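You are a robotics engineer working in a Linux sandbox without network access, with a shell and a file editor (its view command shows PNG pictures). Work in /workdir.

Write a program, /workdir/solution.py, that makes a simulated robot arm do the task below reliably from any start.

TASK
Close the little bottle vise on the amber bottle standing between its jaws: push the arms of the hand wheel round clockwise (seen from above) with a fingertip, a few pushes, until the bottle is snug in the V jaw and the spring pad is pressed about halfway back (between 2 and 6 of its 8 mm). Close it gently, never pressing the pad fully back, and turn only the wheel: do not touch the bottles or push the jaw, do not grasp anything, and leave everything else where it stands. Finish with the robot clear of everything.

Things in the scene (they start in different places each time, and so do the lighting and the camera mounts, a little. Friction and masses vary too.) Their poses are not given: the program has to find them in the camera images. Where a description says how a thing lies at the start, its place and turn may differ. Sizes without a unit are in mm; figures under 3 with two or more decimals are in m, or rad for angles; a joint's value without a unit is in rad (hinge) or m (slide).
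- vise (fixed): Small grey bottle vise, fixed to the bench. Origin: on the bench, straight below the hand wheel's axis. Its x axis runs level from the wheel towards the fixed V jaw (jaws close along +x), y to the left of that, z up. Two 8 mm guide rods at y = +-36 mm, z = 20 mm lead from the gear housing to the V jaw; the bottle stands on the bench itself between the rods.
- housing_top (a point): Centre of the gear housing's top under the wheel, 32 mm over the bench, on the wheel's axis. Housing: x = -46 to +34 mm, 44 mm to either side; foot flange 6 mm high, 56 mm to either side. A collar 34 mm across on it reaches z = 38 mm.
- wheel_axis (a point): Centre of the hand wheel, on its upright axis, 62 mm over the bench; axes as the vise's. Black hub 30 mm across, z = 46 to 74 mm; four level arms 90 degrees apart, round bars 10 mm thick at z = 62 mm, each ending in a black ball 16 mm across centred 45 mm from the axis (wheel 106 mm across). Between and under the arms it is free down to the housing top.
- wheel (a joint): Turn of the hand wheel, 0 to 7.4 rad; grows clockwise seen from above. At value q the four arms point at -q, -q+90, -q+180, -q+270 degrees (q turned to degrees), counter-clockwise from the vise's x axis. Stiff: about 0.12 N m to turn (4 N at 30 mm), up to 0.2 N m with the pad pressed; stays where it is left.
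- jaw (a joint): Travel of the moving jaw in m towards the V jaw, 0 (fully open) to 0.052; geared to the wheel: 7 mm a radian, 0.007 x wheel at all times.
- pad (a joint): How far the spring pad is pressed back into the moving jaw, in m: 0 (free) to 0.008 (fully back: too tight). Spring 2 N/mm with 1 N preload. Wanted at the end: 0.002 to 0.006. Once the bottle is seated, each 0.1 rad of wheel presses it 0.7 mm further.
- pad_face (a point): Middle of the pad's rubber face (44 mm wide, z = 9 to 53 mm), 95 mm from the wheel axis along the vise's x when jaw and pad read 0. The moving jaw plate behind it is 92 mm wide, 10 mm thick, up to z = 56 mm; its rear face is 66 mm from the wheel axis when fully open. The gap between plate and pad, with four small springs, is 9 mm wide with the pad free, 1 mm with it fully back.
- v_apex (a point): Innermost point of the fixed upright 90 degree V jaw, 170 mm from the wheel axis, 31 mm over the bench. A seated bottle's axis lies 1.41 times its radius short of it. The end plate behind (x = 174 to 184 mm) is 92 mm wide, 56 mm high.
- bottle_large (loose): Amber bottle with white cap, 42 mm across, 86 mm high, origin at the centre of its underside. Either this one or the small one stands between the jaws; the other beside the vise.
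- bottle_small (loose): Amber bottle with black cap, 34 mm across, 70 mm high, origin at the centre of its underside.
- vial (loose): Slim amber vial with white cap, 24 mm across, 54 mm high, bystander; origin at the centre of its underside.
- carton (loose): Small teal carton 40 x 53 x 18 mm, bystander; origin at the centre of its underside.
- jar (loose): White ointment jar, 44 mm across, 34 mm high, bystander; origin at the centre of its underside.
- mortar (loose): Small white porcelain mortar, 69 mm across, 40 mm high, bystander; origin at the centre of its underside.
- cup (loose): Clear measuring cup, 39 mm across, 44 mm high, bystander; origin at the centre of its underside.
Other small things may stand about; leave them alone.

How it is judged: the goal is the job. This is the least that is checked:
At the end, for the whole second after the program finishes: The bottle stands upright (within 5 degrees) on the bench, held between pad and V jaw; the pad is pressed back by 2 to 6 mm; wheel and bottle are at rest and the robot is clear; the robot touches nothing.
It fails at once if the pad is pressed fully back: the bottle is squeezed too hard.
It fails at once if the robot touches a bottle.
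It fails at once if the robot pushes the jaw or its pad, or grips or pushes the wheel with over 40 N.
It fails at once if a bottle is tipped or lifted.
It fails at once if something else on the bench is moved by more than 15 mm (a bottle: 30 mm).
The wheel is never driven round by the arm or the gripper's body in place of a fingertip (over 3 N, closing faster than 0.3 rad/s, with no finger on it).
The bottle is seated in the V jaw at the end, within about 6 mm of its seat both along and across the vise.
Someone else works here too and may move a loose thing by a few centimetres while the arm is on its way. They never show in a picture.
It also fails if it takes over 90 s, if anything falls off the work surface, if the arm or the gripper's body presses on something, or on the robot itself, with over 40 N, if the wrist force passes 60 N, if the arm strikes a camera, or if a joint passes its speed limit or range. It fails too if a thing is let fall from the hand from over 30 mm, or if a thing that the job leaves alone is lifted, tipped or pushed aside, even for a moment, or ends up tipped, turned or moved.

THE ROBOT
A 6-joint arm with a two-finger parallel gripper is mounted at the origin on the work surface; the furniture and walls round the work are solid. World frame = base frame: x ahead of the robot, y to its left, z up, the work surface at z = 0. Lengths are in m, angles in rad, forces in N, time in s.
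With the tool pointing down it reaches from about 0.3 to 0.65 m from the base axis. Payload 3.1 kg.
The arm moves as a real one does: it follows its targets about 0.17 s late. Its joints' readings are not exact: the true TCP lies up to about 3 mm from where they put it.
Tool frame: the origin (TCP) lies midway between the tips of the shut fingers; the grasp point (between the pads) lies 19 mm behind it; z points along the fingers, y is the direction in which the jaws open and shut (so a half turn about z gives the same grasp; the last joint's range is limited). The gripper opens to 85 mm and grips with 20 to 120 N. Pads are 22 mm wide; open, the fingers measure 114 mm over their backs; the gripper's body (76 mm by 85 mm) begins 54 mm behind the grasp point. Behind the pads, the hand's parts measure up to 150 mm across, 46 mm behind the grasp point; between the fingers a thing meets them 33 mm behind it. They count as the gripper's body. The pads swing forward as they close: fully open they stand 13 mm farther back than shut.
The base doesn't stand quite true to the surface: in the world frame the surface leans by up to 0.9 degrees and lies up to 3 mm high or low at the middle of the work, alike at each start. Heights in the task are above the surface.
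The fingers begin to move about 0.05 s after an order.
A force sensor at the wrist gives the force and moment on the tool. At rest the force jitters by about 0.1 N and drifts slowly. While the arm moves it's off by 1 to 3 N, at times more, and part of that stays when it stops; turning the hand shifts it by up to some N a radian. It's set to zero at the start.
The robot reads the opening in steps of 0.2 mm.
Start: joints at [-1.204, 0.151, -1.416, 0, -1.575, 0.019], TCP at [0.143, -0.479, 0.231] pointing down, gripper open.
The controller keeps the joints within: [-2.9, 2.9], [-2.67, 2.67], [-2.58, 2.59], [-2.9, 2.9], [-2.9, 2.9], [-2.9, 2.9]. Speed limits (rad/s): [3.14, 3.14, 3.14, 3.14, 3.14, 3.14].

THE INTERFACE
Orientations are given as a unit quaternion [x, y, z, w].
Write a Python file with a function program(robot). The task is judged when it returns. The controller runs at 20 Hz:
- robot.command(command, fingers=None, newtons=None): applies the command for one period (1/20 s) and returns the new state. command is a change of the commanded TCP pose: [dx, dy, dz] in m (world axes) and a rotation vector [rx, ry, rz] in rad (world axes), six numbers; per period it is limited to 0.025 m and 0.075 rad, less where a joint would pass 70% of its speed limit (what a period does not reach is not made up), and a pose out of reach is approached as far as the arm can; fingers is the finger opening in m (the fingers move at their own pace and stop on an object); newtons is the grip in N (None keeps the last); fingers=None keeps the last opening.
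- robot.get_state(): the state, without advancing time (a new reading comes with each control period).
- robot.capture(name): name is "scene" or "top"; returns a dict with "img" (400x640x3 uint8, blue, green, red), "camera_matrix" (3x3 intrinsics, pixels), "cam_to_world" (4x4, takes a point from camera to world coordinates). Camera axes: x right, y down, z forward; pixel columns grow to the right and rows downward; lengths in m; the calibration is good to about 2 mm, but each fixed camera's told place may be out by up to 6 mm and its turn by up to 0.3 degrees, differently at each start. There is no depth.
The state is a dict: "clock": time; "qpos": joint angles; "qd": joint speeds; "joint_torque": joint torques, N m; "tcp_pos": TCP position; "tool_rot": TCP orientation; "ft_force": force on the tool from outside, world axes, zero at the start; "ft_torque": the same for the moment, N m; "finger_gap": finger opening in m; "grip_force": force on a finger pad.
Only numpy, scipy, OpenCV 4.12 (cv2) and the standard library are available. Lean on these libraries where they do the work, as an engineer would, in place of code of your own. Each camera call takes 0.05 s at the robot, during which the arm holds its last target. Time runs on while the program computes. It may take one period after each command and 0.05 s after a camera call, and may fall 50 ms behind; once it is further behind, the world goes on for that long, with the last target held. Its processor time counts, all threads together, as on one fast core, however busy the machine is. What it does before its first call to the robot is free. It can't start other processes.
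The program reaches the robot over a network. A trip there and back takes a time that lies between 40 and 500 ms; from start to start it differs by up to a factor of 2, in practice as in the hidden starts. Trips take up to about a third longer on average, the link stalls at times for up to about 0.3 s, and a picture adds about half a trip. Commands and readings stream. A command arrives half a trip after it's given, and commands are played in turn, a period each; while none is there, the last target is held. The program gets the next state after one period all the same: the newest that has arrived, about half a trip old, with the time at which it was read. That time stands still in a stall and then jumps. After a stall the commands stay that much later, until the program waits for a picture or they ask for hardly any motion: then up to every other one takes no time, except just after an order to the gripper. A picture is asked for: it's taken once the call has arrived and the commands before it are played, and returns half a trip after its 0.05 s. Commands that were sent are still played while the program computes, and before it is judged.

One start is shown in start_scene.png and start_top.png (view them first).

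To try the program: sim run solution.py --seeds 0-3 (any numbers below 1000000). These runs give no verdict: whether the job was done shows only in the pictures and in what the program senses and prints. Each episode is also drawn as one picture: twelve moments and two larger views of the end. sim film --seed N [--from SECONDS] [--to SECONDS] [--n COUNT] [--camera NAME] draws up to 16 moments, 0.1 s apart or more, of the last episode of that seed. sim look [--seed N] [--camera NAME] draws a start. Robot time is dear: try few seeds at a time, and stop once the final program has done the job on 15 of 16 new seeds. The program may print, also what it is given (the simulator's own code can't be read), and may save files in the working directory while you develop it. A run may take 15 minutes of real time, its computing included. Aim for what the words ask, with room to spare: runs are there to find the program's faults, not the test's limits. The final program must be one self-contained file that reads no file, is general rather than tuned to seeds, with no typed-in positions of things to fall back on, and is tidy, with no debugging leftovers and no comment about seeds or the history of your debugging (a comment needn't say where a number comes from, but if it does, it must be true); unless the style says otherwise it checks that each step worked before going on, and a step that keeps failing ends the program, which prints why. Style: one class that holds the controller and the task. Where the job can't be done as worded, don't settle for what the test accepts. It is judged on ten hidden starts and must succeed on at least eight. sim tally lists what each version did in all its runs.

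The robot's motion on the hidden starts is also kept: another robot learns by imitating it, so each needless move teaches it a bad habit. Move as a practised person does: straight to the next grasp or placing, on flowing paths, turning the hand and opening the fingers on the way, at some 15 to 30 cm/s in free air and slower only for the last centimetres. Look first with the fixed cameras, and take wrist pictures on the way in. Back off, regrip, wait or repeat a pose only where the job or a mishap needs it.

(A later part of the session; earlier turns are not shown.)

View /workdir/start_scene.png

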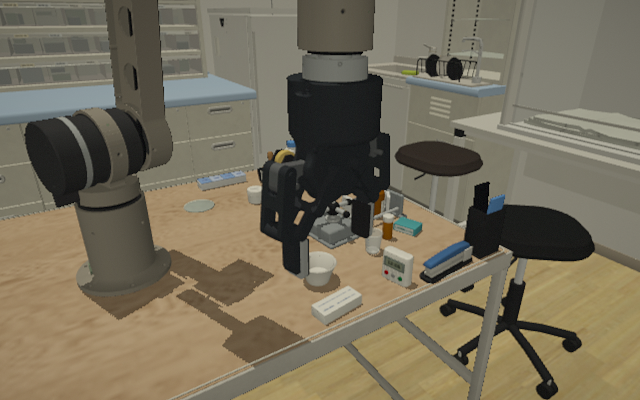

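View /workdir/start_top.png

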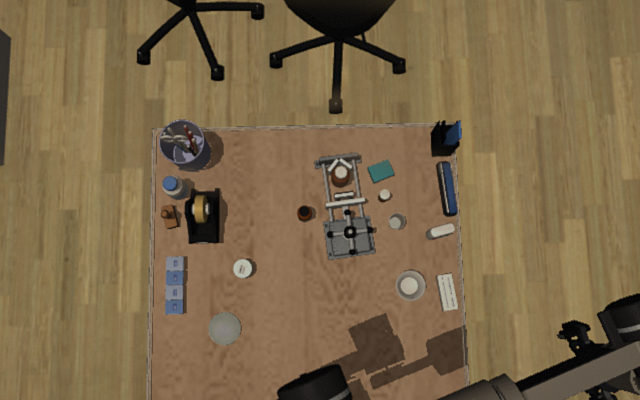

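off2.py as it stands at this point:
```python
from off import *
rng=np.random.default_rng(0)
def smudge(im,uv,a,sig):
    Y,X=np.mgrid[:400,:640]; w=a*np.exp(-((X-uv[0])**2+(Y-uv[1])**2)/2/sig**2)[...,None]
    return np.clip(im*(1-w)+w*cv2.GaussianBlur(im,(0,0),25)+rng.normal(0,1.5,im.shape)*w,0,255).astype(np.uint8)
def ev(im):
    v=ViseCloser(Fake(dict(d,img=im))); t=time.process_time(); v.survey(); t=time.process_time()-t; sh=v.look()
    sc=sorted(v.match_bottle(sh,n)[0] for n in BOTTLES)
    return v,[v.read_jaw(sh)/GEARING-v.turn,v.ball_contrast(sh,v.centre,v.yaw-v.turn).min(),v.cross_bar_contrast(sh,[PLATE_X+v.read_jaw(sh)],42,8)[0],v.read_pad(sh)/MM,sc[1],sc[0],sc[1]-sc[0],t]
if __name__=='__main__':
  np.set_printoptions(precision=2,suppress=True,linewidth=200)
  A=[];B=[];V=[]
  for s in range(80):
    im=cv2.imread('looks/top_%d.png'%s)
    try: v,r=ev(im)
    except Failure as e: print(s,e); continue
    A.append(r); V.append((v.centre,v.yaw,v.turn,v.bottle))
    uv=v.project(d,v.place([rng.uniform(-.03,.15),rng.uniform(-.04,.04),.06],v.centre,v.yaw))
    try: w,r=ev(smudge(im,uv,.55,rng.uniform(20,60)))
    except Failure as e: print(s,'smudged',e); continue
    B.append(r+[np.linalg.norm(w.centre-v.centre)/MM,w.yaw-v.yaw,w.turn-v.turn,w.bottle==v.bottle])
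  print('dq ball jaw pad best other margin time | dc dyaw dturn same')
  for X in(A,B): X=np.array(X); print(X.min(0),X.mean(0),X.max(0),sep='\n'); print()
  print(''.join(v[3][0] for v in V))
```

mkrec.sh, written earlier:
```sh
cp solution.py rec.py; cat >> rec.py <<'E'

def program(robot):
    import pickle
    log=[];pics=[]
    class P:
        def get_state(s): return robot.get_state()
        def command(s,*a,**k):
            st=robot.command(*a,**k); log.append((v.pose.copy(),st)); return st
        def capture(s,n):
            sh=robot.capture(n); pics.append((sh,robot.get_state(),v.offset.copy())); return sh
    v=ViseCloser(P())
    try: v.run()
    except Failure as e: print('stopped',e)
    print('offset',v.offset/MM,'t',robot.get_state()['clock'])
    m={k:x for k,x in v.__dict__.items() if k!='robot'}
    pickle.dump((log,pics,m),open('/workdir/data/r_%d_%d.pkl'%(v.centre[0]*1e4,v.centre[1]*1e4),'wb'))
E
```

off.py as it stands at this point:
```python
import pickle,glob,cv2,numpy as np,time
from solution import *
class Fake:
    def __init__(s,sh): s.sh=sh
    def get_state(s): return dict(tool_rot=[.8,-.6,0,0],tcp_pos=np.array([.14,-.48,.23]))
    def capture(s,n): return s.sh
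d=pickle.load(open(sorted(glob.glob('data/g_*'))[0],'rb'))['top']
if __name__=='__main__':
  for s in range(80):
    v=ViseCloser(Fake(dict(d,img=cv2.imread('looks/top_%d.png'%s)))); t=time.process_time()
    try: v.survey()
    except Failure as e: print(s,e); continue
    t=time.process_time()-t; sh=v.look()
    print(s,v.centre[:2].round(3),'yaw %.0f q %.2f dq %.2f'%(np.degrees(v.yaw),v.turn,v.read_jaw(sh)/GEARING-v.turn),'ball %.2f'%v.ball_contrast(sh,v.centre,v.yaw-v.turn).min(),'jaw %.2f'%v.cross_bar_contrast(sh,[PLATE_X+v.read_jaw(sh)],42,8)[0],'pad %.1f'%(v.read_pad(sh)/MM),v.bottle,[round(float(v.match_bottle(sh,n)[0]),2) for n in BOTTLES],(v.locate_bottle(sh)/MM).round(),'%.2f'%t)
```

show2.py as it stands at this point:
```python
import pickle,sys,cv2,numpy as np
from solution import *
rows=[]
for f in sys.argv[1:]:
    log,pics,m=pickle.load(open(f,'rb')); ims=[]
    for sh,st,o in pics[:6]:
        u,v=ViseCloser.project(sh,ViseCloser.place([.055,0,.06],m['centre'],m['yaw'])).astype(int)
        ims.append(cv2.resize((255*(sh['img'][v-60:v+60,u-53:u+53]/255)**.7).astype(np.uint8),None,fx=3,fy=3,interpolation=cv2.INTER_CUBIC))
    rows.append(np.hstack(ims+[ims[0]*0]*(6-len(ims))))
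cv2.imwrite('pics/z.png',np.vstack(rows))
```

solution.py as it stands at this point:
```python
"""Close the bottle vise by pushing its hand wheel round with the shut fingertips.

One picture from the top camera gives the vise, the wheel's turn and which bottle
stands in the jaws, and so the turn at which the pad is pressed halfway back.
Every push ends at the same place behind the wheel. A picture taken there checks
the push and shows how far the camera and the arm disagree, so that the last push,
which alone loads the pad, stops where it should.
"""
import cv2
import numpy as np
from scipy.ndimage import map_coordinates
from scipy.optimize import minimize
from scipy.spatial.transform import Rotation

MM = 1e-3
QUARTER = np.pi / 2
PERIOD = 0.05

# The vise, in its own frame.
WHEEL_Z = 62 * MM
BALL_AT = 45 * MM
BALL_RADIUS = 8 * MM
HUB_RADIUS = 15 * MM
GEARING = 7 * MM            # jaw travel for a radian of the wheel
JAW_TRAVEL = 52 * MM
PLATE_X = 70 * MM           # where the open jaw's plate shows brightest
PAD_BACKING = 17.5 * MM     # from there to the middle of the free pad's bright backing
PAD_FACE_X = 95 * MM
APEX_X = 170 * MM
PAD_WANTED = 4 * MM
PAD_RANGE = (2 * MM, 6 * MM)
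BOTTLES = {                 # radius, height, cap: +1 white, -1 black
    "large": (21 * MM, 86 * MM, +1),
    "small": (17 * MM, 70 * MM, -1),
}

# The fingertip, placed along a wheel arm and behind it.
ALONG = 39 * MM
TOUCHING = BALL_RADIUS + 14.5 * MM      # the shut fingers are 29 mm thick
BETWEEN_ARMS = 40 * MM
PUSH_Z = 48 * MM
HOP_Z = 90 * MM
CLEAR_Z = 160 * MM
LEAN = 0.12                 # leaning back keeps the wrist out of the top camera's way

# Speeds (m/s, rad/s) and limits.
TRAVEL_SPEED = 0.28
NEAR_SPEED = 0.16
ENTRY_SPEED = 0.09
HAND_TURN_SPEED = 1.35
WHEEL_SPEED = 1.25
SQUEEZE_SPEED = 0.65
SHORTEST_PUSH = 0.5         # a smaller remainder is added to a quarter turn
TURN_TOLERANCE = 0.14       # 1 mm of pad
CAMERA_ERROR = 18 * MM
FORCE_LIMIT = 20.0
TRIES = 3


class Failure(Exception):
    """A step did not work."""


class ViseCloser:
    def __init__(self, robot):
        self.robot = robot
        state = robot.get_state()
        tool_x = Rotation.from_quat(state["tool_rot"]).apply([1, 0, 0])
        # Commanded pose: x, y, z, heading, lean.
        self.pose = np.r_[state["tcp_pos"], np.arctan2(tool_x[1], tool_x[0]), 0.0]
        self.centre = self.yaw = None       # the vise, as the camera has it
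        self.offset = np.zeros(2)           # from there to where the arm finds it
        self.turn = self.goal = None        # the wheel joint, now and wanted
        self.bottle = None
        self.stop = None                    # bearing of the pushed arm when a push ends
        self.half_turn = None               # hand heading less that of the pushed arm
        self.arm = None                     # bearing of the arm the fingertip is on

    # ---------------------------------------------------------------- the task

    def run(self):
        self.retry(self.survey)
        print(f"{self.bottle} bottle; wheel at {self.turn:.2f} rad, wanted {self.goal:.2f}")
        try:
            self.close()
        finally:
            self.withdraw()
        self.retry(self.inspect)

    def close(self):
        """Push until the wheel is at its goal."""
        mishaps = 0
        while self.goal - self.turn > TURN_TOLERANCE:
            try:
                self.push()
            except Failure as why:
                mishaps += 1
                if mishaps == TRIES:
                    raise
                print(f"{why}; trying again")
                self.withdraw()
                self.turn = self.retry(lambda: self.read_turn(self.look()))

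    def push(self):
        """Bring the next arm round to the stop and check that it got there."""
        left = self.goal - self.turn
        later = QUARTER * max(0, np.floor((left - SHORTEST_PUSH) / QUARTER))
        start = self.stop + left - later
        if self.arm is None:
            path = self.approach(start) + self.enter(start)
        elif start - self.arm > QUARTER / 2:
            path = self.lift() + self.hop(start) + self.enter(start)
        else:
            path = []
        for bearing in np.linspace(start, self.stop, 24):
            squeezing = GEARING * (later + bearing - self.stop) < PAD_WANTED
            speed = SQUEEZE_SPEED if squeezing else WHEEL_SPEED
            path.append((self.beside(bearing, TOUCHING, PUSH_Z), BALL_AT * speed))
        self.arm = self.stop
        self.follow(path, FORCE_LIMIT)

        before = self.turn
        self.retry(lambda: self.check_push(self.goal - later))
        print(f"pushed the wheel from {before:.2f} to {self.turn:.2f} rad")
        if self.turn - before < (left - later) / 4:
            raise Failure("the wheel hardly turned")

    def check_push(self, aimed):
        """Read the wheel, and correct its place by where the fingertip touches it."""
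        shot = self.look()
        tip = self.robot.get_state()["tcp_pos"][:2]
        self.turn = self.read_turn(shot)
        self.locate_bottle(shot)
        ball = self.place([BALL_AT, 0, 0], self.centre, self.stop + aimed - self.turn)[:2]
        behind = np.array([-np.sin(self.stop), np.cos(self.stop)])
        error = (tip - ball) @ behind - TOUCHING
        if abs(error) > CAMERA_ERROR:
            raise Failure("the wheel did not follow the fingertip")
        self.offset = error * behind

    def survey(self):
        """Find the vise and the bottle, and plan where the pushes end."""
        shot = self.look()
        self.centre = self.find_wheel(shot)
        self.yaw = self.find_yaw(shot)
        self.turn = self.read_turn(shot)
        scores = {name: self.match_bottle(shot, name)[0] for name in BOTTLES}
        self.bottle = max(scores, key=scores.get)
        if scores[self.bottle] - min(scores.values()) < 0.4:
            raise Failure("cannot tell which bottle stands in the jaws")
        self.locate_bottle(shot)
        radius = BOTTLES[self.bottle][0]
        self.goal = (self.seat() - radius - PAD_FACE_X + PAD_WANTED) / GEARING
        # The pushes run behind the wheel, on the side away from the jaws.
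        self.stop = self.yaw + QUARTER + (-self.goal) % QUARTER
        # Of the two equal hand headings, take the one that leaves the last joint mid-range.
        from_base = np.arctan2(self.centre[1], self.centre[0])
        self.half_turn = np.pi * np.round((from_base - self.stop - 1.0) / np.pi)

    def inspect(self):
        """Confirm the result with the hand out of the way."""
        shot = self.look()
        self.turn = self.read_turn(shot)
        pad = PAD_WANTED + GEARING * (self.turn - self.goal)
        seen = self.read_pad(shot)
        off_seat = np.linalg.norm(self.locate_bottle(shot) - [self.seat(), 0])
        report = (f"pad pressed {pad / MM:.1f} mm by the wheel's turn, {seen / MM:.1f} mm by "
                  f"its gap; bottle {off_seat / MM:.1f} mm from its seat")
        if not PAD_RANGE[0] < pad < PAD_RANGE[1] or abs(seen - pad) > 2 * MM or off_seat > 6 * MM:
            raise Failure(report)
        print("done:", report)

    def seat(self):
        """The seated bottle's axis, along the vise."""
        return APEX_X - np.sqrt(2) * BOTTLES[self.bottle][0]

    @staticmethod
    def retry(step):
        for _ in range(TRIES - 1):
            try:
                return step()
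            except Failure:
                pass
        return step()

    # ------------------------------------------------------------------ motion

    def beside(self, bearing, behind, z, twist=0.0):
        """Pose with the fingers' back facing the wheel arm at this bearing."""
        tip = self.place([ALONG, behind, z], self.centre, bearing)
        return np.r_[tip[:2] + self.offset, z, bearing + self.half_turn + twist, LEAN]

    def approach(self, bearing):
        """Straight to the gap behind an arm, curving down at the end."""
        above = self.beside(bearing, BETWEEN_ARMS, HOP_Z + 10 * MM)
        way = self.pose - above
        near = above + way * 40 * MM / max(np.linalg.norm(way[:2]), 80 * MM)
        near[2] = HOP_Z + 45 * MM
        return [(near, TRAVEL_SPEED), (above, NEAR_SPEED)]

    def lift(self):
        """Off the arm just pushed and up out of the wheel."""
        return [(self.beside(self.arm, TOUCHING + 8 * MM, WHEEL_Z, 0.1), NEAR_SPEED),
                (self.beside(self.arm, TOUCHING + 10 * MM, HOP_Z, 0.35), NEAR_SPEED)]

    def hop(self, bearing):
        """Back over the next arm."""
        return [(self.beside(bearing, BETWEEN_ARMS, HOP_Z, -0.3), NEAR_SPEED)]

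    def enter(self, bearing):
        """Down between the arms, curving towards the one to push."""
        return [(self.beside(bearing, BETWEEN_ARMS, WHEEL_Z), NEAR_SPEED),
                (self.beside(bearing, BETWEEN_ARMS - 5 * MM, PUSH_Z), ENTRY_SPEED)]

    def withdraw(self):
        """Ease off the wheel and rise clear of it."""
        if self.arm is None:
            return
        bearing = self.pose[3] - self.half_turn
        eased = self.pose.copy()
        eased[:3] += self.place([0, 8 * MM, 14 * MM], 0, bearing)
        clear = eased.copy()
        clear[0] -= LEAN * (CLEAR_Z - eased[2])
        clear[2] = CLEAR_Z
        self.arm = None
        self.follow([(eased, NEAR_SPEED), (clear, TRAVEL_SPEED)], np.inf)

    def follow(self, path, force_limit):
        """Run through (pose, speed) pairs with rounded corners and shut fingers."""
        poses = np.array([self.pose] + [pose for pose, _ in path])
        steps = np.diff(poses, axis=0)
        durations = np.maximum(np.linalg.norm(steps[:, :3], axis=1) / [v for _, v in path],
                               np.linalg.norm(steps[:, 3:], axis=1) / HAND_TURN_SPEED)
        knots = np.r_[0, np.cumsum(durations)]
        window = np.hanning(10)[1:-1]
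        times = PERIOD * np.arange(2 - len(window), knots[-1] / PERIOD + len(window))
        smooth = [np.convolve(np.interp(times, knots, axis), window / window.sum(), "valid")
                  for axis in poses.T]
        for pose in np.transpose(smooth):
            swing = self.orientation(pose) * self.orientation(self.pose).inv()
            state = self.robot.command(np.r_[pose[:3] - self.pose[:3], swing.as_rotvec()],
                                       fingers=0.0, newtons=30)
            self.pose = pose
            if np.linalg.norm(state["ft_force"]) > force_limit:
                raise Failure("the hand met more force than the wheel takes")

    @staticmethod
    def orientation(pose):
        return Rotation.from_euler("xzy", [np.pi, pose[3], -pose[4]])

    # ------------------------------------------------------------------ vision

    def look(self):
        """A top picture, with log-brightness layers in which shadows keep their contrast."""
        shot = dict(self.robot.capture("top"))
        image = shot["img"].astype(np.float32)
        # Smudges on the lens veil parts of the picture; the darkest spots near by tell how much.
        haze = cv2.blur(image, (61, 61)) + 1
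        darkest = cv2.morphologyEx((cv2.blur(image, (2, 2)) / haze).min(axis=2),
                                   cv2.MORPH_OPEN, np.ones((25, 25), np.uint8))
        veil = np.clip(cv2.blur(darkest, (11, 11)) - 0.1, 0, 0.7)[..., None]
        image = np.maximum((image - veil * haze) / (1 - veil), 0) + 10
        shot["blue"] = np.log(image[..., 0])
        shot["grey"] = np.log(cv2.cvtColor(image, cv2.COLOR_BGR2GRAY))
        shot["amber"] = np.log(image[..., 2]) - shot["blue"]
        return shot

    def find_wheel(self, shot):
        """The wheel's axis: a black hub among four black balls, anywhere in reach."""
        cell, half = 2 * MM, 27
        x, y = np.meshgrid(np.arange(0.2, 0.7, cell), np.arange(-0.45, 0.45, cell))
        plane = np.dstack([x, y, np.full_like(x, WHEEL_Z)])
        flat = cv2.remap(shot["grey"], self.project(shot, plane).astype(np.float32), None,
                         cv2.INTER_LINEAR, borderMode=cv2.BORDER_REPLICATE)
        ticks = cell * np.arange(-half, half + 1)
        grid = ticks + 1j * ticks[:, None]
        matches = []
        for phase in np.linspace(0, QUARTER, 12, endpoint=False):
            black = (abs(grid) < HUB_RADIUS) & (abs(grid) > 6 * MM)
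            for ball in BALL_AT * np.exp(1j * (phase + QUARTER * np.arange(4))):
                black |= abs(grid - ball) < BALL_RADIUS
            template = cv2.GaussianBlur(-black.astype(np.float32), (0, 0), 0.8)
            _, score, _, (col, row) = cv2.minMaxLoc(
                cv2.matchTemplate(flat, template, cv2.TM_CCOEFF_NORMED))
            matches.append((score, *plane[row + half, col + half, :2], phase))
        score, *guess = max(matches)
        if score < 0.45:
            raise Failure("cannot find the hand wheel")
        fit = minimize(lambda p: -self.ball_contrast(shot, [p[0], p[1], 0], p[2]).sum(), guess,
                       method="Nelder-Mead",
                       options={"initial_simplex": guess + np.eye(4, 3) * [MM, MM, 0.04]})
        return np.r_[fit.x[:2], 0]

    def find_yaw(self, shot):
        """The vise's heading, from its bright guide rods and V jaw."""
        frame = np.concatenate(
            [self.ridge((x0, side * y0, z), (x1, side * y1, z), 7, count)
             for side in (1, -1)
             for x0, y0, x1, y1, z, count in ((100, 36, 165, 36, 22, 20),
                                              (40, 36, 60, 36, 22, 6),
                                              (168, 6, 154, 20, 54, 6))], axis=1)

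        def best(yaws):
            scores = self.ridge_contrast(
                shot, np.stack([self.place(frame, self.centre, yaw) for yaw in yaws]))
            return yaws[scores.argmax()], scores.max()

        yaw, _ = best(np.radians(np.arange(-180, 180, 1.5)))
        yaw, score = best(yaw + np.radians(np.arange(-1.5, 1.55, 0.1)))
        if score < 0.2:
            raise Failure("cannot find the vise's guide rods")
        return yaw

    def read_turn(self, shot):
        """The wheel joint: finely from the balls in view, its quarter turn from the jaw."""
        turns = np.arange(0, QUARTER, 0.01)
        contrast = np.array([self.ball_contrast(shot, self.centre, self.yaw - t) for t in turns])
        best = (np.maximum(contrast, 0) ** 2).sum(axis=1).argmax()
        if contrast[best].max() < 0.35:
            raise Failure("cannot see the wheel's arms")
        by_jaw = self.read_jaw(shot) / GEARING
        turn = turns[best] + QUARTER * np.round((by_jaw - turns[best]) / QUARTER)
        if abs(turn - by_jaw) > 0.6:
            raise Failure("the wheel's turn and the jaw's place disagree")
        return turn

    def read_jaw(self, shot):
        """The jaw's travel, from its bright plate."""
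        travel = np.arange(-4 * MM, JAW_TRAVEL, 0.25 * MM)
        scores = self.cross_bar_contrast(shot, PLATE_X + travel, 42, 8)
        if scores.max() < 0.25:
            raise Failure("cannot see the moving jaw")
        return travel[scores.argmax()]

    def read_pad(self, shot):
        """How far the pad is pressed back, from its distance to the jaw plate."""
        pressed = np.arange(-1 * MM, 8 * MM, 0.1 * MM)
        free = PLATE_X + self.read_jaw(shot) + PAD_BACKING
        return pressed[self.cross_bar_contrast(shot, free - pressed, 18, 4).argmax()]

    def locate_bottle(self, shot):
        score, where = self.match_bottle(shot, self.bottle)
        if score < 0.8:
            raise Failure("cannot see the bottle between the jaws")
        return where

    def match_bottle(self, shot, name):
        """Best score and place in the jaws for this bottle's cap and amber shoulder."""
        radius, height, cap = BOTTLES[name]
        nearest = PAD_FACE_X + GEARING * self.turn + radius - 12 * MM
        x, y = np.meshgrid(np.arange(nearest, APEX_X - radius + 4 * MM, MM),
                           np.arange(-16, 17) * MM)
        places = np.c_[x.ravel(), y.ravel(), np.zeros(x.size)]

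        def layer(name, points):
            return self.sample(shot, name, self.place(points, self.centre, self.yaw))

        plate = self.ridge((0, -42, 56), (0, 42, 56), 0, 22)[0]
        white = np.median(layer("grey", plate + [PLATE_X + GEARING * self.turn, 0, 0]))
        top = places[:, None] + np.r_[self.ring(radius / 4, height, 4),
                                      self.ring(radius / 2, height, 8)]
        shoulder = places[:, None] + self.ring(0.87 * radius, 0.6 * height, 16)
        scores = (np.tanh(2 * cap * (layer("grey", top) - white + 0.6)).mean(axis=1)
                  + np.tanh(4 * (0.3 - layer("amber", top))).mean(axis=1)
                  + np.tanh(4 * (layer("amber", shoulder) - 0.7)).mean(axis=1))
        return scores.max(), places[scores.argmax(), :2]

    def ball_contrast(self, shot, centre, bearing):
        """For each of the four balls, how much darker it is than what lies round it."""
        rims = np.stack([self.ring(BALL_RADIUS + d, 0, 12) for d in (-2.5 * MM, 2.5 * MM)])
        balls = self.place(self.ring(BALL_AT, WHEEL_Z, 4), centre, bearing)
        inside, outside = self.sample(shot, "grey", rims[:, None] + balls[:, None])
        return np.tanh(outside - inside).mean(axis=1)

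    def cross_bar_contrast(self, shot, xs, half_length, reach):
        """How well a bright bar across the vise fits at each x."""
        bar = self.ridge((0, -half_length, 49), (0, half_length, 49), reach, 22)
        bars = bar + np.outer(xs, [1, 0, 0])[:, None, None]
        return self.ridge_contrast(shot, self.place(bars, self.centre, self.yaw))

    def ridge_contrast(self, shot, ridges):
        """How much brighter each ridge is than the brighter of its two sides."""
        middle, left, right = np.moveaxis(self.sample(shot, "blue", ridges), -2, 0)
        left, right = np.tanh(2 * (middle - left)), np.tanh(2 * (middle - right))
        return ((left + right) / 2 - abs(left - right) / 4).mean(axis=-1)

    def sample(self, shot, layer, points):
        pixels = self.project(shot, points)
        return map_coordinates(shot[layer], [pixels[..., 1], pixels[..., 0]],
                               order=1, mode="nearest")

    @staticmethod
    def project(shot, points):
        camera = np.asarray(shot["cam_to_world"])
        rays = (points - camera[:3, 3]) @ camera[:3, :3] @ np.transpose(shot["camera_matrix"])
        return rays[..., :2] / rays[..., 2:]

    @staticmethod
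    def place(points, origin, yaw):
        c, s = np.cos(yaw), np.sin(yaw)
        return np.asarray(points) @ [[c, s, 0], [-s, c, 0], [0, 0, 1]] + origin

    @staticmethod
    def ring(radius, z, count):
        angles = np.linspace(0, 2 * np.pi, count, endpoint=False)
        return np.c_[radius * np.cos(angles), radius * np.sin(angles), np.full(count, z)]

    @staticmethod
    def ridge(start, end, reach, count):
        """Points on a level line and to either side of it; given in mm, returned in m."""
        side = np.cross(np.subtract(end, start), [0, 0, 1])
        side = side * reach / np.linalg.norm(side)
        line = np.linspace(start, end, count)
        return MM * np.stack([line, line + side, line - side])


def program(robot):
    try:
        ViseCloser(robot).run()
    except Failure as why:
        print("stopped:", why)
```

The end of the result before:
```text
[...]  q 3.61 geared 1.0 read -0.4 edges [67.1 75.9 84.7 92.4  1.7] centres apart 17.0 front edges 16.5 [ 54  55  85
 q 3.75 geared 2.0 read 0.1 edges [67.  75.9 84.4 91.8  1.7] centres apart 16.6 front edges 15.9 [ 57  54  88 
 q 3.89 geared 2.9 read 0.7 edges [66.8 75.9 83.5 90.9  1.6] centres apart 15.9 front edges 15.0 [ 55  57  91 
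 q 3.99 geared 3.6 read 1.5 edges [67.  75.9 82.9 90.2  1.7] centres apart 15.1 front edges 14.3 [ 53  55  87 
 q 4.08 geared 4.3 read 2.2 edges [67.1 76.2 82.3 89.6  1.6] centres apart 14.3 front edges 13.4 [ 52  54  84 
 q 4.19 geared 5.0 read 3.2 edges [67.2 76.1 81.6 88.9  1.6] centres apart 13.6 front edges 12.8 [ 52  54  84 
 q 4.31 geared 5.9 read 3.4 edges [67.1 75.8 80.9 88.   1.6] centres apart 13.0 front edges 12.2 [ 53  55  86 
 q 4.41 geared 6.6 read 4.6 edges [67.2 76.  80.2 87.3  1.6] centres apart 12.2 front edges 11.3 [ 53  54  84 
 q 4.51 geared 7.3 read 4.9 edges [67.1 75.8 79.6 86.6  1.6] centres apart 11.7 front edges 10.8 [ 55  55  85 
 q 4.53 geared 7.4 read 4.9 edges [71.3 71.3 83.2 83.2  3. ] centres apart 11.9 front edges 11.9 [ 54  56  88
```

```bash
cd /workdir; python3 - <<'E'
s=open('solution.py').read()
def rep(a,b):
    global s
    assert s.count(a)==1,a
    s=s.replace(a,b)
rep('''which alone loads the pad, stops where it should.
''','''which alone loads the pad, stops where it should. The pad's gap, measured in the
picture, has the last word on whether the vise is closed.
''')
rep("from scipy.optimize import minimize\n","from scipy.optimize import least_squares, minimize\n")
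rep("from scipy.spatial.transform import Rotation\n","from scipy.spatial.transform import Rotation\nfrom scipy.special import ndtr\n")
rep("PAD_BACKING = 17.5 * MM     # from there to the middle of the free pad's bright backing\n","")
rep("PAD_WANTED = 4 * MM\n","SLACK = 1.5 * MM            # measured: jaw travel past the nominal seat before the pad yields\nPAD_WANTED = 4 * MM\n")
rep("        self.bottle = None\n","        self.bottle = None\n        self.free_spacing = None            # from jaw plate to pad, with the pad free\n")
rep("self.goal = (self.seat() - radius - PAD_FACE_X + PAD_WANTED) / GEARING\n","self.goal = (self.seat() - radius - PAD_FACE_X + SLACK + PAD_WANTED) / GEARING\n        self.free_spacing = self.read_pad_spacing(shot)\n")
rep("self.retry(lambda: self.check_push(self.goal - later))","self.retry(lambda: self.check_push(before + left - later))")
rep('''        self.offset = error * behind
''','''        self.offset = error * behind
        pad = self.free_spacing - self.read_pad_spacing(shot)
        if pad > 1.5 * MM:
            goal = self.turn + (PAD_WANTED - pad) / GEARING
            self.stop -= goal - self.goal
            self.goal = goal
''')
a=s.index("        pad = PAD_WANTED + GEARING * (self.turn"); b=s.index("            raise Failure(report)")
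s=s[:a]+'''        pad = self.free_spacing - self.read_pad_spacing(shot)
        off_seat = np.linalg.norm(self.locate_bottle(shot) - [self.seat(), 0])
        report = (f"wheel at {self.turn:.2f} rad, pad pressed back {pad / MM:.1f} mm, "
                  f"bottle {off_seat / MM:.1f} mm from its seat")
        if not PAD_RANGE[0] < pad < PAD_RANGE[1] or off_seat > 6 * MM:
'''+s[b:]
a=s.index("    def read_pad(self"); b=s.index("    def locate_bottle")
s=s[:a]+'''    def read_pad_spacing(self, shot):
        """From the jaw plate to the pad's backing: two blurred bright bars in a profile."""
        xs = np.arange(62, 97, 0.5)     # mm, moving with the jaw
        x, y = np.meshgrid(xs * MM + GEARING * self.turn, np.linspace(-18, 18, 37) * MM)
        points = self.place(np.dstack([x, y, np.full_like(x, 55 * MM)]), self.centre, self.yaw)
        profile = np.exp(self.sample(shot, "blue", points)).mean(axis=0)

        def misfit(bars):
            edges = np.repeat(bars, 2) + [-4.5, 4.5, -3.5, 3.5]
            a, b, c, d = ndtr((xs - edges[:, None]) / 1.6)
            shades = np.c_[1 - a, b - c, d, a - b + c - d]
            return shades @ np.linalg.lstsq(shades, profile, rcond=None)[0] - profile

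        plate, pad = least_squares(misfit, [71, 86], bounds=([67, 78], [75, 92])).x
        return (pad - plate) * MM

'''+s[b:]
rep('''        scores = self.cross_bar_contrast(shot, PLATE_X + travel, 42, 8)
''','''        plate = self.ridge((0, -42, 49), (0, 42, 49), 8, 22)
        plates = plate + np.outer(PLATE_X + travel, [1, 0, 0])[:, None, None]
        scores = self.ridge_contrast(shot, self.place(plates, self.centre, self.yaw))
''')
a=s.index("    def cross_bar_contrast"); b=s.index("    def ridge_contrast")
s=s[:a]+s[b:]
open('solution.py','w').write(s)
E
cat > off3.py <<'E'
from off2 import *
np.set_printoptions(precision=2,suppress=True,linewidth=200)
A=[]
for s in range(80):
    v=ViseCloser(Fake(dict(d,img=cv2.imread('looks/top_%d.png'%s)))); v.survey(); A.append(v.free_spacing/MM)
print(np.min(A),np.mean(A),np.max(A),np.std(A))
for f in glob.glob('data/r_*')+glob.glob('old/r_*'):
    log,pics,m=pickle.load(open(f,'rb')); r=Fake(pics[0][0]); v=ViseCloser(r); v.survey(); o=[];o2=[]
    for raw,st,_ in pics[1:]:
        r.sh=raw; sh=v.look(); v.turn=v.read_turn(sh); o.append((v.free_spacing-v.read_pad_spacing(sh))/MM); o2.append(max(0,4+7*(v.turn-v.goal)))
    print(v.bottle,np.array(o),'\n      ',np.array(o2))
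E
python3 off3.py
cat > clr.py <<'E'
import pickle,sys,numpy as np
from solution import *
for f in sys.argv[1:]:
    log,pics,m=pickle.load(open(f,'rb')); r=type('F',(),dict(get_state=lambda s:log[0][1],capture=lambda s,n:s.sh))(); v=ViseCloser(r); v.__dict__.update(m)
    out=[]
    for k,(raw,st,_) in enumerate(pics[:-2]):
        r.sh=raw; q=v.read_turn(v.look()); t0=st['clock']; t1=pics[k+1][1]['clock']
        S=[s for c,s in log if t0<=s['clock']<t1]; z=np.array([s['tcp_pos'][2] for s in S])
        i0=np.argmax(z>.066); i1=i0+np.argmax(z[i0:]<.060)
        c=v.centre+np.r_[m['offset']*(k>0),0]; D=[]
        for s in S[i0:i1+1]:
            Rm=Rotation.from_quat(s['tool_rot']).inv()
            def dist(p,rad):
                l=Rm.apply(p-s['tcp_pos']); return (np.linalg.norm(np.maximum(abs(l-[0,0,-.02])-[.011,.0145,.02],0),axis=1)-rad).min()
            b=v.place(v.ring(BALL_AT,WHEEL_Z,4),c,v.yaw-q); hub=c+[0,0,WHEEL_Z]
            D.append(min(dist(b,.008),dist(np.vstack([hub+(b-hub)*u for u in(.4,.55,.7,.85)]),.005),dist(v.ring(.015,.074,24)+c,0)))
        D=np.array(D)/MM; n=len(D)
        out.append('[%.0f %.0f %.0f]'%(D[:n//4].min(),D[n//4:3*n//4].min(),D[3*n//4:].min()))
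    Q=np.array([s['qpos'] for c,s in log]); print(f,' '.join(out),'min z %.3f'%min(s['tcp_pos'][2] for c,s in log),'j3 %.2f j6 %.2f %.2f'%(Q[:,2].min(),Q[:,5].min(),Q[:,5].max()),'pics at',[round(p[1]['clock'],1) for p in pics])
E
python3 clr.py old/r_*
```

```text
15.391222511498597 16.307205444199877 16.85724019924983 0.25928693456180096
large [-0.26 -0.24 -0.33  0.07  0.87  1.72  2.54  3.28  4.13  4.96  5.65  5.64] 
       [0.   0.   0.   0.46 1.44 2.14 2.77 3.54 4.38 5.08 5.78 5.92]
small [-0.21 -0.25 -0.23 -0.01  0.67  1.34  2.06  2.87  3.56  4.14  4.95  4.93] 
       [0.   0.   0.   0.   0.61 1.31 1.94 2.71 3.41 4.18 4.88 4.88]
small [-0.06 -0.11  2.41  2.65] 
       [0.   0.   2.29 2.57]
small [0.05 0.02 2.55 2.88] 
       [0.   0.   2.29 2.64]
large [ 0.09 -0.05  2.29  2.51  2.52  2.51] 
       [0.   0.   2.21 2.63 2.63 2.63]
small [-0.04 -0.02 -0.13  2.46  2.55] 
       [0.   0.   0.   2.36 2.43]
old/r_4195_454.pkl [509 104 12] [6 20 13] [5 20 12] [7 19 12] min z 0.050 j3 -2.23 j6 -0.91 1.00 pics at [0.3, 4.7, 8.6, 12.5, 16.9, 18.2]
Traceback (most recent call last):
  File "/workdir/clr.py", line 18, in <module>
    out.append('[%.0f %.0f %.0f]'%(D[:n//4].min(),D[n//4:3*n//4].min(),D[3*n//4:].min()))
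                                   ~~~~~~~~~~~~^^
ValueError: zero-size array to reduction operation minimum which has no identity
```

```bash
cd /workdir; python3 - <<'E'
s=open('solution.py').read()
def rep(a,b):
    global s
    assert s.count(a)==1,a
    s=s.replace(a,b)
a=s.index("    def push(self)"); b=s.index("    def survey")
s=s[:a]+'''    def push(self):
        """Bring the next arm round to the stop and check that it got there."""
        before = self.turn
        later = QUARTER * max(0, np.floor((self.goal - before - SHORTEST_PUSH) / QUARTER))
        aim = self.goal - later
        start = self.stop + aim - before
        if self.off_centre > 5 * MM:
            # The bottle will meet one side of the V early: look before the pad could bottom.
            safe = self.goal - (self.off_centre - 2 * MM) / GEARING
            aim = min(aim, max(safe, before + TURN_TOLERANCE))

        if self.arm is None:
            path = self.approach(start) + self.enter(start)
        elif start - self.arm > QUARTER / 2:
            path = self.lift() + self.hop(start) + self.enter(start)
        else:
            path = []
        for turn in np.linspace(before, aim, 24):
            squeezing = GEARING * (self.goal - turn) < PAD_WANTED
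            speed = BALL_AT * (SQUEEZE_SPEED if squeezing else WHEEL_SPEED)
            path.append((self.beside(start + before - turn, TOUCHING, PUSH_Z), speed))
        self.arm = start + before - aim
        self.follow(path, FORCE_LIMIT)

        self.retry(lambda: self.check_push(aim))
        print(f"pushed the wheel from {before:.2f} to {self.turn:.2f} rad")
        if self.turn - before < (aim - before) / 4:
            raise Failure("the wheel hardly turned")

    def check_push(self, aim):
        """Read wheel, bottle and pad, and correct the plan by what they show."""
        shot = self.look()
        tip = self.robot.get_state()["tcp_pos"][:2]
        self.turn = self.read_turn(shot)
        self.off_centre = abs(self.locate_bottle(shot)[1])

        ball = self.place([BALL_AT, 0, 0], self.centre, self.arm + aim - self.turn)[:2]
        behind = np.array([-np.sin(self.arm), np.cos(self.arm)])
        error = (tip - ball) @ behind - TOUCHING
        if abs(error) > CAMERA_ERROR:
            raise Failure("the wheel did not follow the fingertip")
        self.offset = error * behind

        pad = self.free_spacing - self.read_pad_spacing(shot)
        if pad > 1.5 * MM:
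            goal = self.turn + (PAD_WANTED - pad) / GEARING
            self.stop -= goal - self.goal
            self.goal = goal

'''+s[b:]
rep("        self.locate_bottle(shot)\n        radius","        self.off_centre = abs(self.locate_bottle(shot)[1])\n        radius")
rep("        self.bottle = None\n","        self.bottle = None\n        self.off_centre = None              # of the bottle, across the vise\n")
rep("TURN_TOLERANCE = 0.14       # 1 mm of pad","TURN_TOLERANCE = 0.17       # 1.2 mm of pad")
rep('''        from_base = np.arctan2(self.centre[1], self.centre[0])
        self.half_turn = np.pi * np.round((from_base - self.stop - 1.0) / np.pi)
''','''        from_base = np.arctan2(self.centre[1], self.centre[0])
        mid_push = self.stop + (QUARTER + SHORTEST_PUSH) / 2
        self.half_turn = np.pi * np.round((from_base - mid_push) / np.pi)
''')
rep('''        def layer(name, points):
            return self.sample(shot, name,''','''        def layer(which, points):
            return self.sample(shot, which,''')
rep("plate = self.ridge((0, -42, 56), (0, 42, 56), 0, 22)[0]","plate = np.linspace((0, -42, 56), (0, 42, 56), 22) * MM")
rep('''    def locate_bottle(self, shot):
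''','''    def locate_bottle(self, shot):
        """The bottle's axis in the vise's frame."""
''')
rep("# The vise, in its own frame.\nWHEEL_Z","# The vise, in its own frame.\nWHEEL_Z")
open('solution.py','w').write(s)
E
mv data/r_* old/; sh mkrec.sh; python3 - <<'E'
s=open('rec.py').read()
s=s.replace("    try: v.run()\n","""    lb=v.locate_bottle; n=[0]
    def fake(shot):
        n[0]+=1; w=lb(shot)
        if n[0] in (2,3,4): raise Failure('forced mishap')
        return w+[0,0.008] if v.goal-v.turn>1.2 else w
    v.locate_bottle=fake
    try: v.run()
""")
open('step.py','w').write(s)
E
sim run step.py --seeds 20; rm data/r_*; sim run rec.py --seeds 44; sim run rec.py --seeds 21
python3 - <<'E'
s=open('clr.py').read()
s=s.replace("        D=np.array(D)/MM; n=len(D)\n","        D=np.array(D)/MM; n=len(D)\n        if n<8: continue\n        zz=z[i0:i1+1]; j=zz.argmax(); out.append('in@72/66: %.0f %.0f'%tuple(np.interp([-.072,-.066],-zz[j:],D[j:])))\n")
open('clr.py','w').write(s)
E
python3 clr.py data/r_*; sim tally
```

```text
seed 20: stopped at 0.33 s: the program stopped with an error, or used up its computing time (0.33 s)
  peaks (forces smoothed over 0.04 s; joint_speed as a share of its limit): {'wrist_N': 0.01, 'joint_speed': 0.0}
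  printed:
    Traceback (most recent call last):
      File "/workdir/step.py", line 463, in program
        try: v.run()
             ~~~~~^^
      File "/workdir/step.py", line 86, in run
        self.retry(self.survey)
        ~~~~~~~~~~^^^^^^^^^^^^^
      File "/workdir/step.py", line 198, in retry
        return step()
      File "/workdir/step.py", line 167, in survey
        self.off_centre = abs(self.locate_bottle(shot)[1])
                              ~~~~~~~~~~~~~~~~~~^^^^^^
      File "/workdir/step.py", line 461, in fake
        return w+[0,0.008] if v.goal-v.turn>1.2 else w
                              ~~~~~~^~~~~~~
    TypeError: unsupported operand type(s) for -: 'NoneType' and 'float'
1 run
seed 44: ran (14.55 s, 0.07 s of it while the program computed)
  peaks (forces smoothed over 0.04 s; joint_speed as a share of its limit): {'wrist_N': 8.53, 'joint_speed': 0.48}
  printed:
    large bottle; wheel at 0.19 rad, wanted 4.26
    pushed the wheel from 0.19 to 1.06 rad
    pushed the wheel from 1.06 to 2.59 rad
    pushed the wheel from 2.59 to 4.22 rad
    done: wheel at 4.22 rad, pad pressed back 4.0 mm, bottle 2.0 mm from its seat
    offset [1.1273555  1.74738906] t 13.175
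seed 44 drawn, picture: /workdir/pics/film_14_44.png
1 run
seed 21: ran (13.06 s, 0.13 s of it while the program computed)
  peaks (forces smoothed over 0.04 s; joint_speed as a share of its limit): {'wrist_N': 6.65, 'joint_speed': 0.59}
  printed:
    large bottle; wheel at 0.76 rad, wanted 4.26
    pushed the wheel from 0.76 to 2.65 rad
    pushed the wheel from 2.65 to 4.23 rad
    done: wheel at 4.27 rad, pad pressed back 3.9 mm, bottle 2.6 mm from its seat
    offset [-1.0941959  0.3351291] t 11.575
seed 21 drawn, picture: /workdir/pics/film_15_21.png
1 run
data/r_4569_-1401.pkl in@72/66: 18 16 [391 75 13] in@72/66: 15 14 [8 19 11] in@72/66: 15 13 [5 18 10] min z 0.049 j3 -2.04 j6 -1.49 0.25 pics at [0.2, 4.2, 7.8, 12.0, 13.2]
data/r_4682_-262.pkl in@72/66: 18 16 [517 111 14] in@72/66: 17 15 [7 22 13] min z 0.049 j3 -2.08 j6 -0.20 1.96 pics at [0.3, 5.7, 10.2, 11.6]
version 1, grab.py: 2 runs, on seeds 0-1; peak wrist force 0 N, highest fall 0 mm, largest shift of a thing to be left alone 0 mm
version 2, survey.py: 2 runs, on seeds 0-1; peak wrist force 11 N, highest fall 0 mm, largest shift of a thing to be left alone 12 mm
version 3, survey.py: 2 runs, on seeds 0-1; peak wrist force 9 N, highest fall 0 mm, largest shift of a thing to be left alone 14 mm
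version 4, rec.py: 4 runs, on seeds 42,50,65,71; peak wrist force 9 N, highest fall 0 mm, largest shift of a thing to be left alone 13 mm
version 5, step.py: 2 runs, on seeds 0-1; peak wrist force 8 N, highest fall 0 mm, largest shift of a thing to be left alone 14 mm
version 6, step.py: 1 runs, on seeds 20; peak wrist force 0 N, highest fall 0 mm, largest shift of a thing to be left alone 0 mm
version 7, rec.py: 2 runs, on seeds 21,44; peak wrist force 8 N, highest fall 0 mm, largest shift of a thing to be left alone 5 mm
The program as it stands hasn't run.
rm: cannot remove 'data/r_*': No such file or directory
```

```bash
cd /workdir; sed -i 's/if v.goal-v.turn>1.2 else/if v.goal is None or v.goal-v.turn>1.2 else/' step.py; sim run step.py --seeds 20
cat > shift.py <<'E'
from off import *
ims=[]
for f in sorted(glob.glob('old/r_*'))+sorted(glob.glob('data/r_*')):
    log,pics,m=pickle.load(open(f,'rb')); r=Fake(pics[0][0]); v=ViseCloser(r); v.survey(); a=v.locate_bottle(v.look())
    r.sh=pics[-1][0]; sh=v.look(); v.turn=v.read_turn(sh); b=v.locate_bottle(sh); print(f,v.bottle,a/MM,b/MM,np.linalg.norm(a-b)/MM)
    ims.append(np.clip(3*cv2.absdiff(pics[0][0]['img'],pics[-1][0]['img']).astype(int),0,255).astype(np.uint8)[90:340,150:480])
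ims=(ims+[ims[0]*0]*9)[:9]
cv2.imwrite('pics/z.png',cv2.resize(np.vstack([np.hstack(ims[i:i+3]) for i in(0,3,6)]),None,fx=1.5,fy=1.5))
E
python3 shift.py
```

View /workdir/pics/z.png

View /workdir/pics/film_14_44.png

```text
seed 20: stopped at 18.15 s: the program stopped with an error, or used up its computing time (18.15 s, 0.08 s of it while the program computed)
  peaks (forces smoothed over 0.04 s; joint_speed as a share of its limit): {'wrist_N': 7.94, 'joint_speed': 0.49}
  printed:
    Traceback (most recent call last):
      File "/workdir/step.py", line 467, in program
        pickle.dump((log,pics,m),open('/workdir/data/r_%d_%d.pkl'%(v.centre[0]*1e4,v.centre[1]*1e4),'wb'))
        ~~~~~~~~~~~^^^^^^^^^^^^^^^^^^^^^^^^^^^^^^^^^^^^^^^^^^^^^^^^^^^^^^^^^^^^^^^^^^^^^^^^^^^^^^^^^^^^^^^
    AttributeError: Can't get local object 'program.<locals>.fake'
    small bottle; wheel at 0.47 rad, wanted 5.64
    forced mishap; trying again
    pushed the wheel from 2.29 to 3.84 rad
    pushed the wheel from 3.84 to 4.61 rad
    pushed the wheel from 4.61 to 5.57 rad
    done: wheel at 5.62 rad, pad pressed back 4.1 mm, bottle 2.4 mm from its seat
    offset [4.66526572 5.60516283] t 18.0667
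seed 20 drawn, picture: /workdir/pics/film_16_20.png
1 run
old/r_4195_454.pkl small [136.77   2.  ] [147.88672286   0.        ] 11.295199299079066
old/r_4281_-800.pkl large [131.68   1.  ] [141.43114858   1.        ] 9.751148575128516
old/r_4432_-194.pkl small [132.59   3.  ] [147.33672286   1.        ] 14.881728232603443
old/r_4442_192.pkl large [137.72   1.  ] [141.72114858   0.        ] 4.124219916572455
old/r_4648_279.pkl small [134.96  -1.  ] [147.02672286   0.        ] 12.108088232459847
old/r_4959_-595.pkl small [133.91  -1.  ] [148.09672286   1.        ] 14.327006162588551
Traceback (most recent call last):
  File "/workdir/shift.py", line 4, in <module>
    log,pics,m=pickle.load(open(f,'rb')); r=Fake(pics[0][0]); v=ViseCloser(r); v.survey(); a=v.locate_bottle(v.look())
               ~~~~~~~~~~~^^^^^^^^^^^^^^
EOFError: Ran out of input
```

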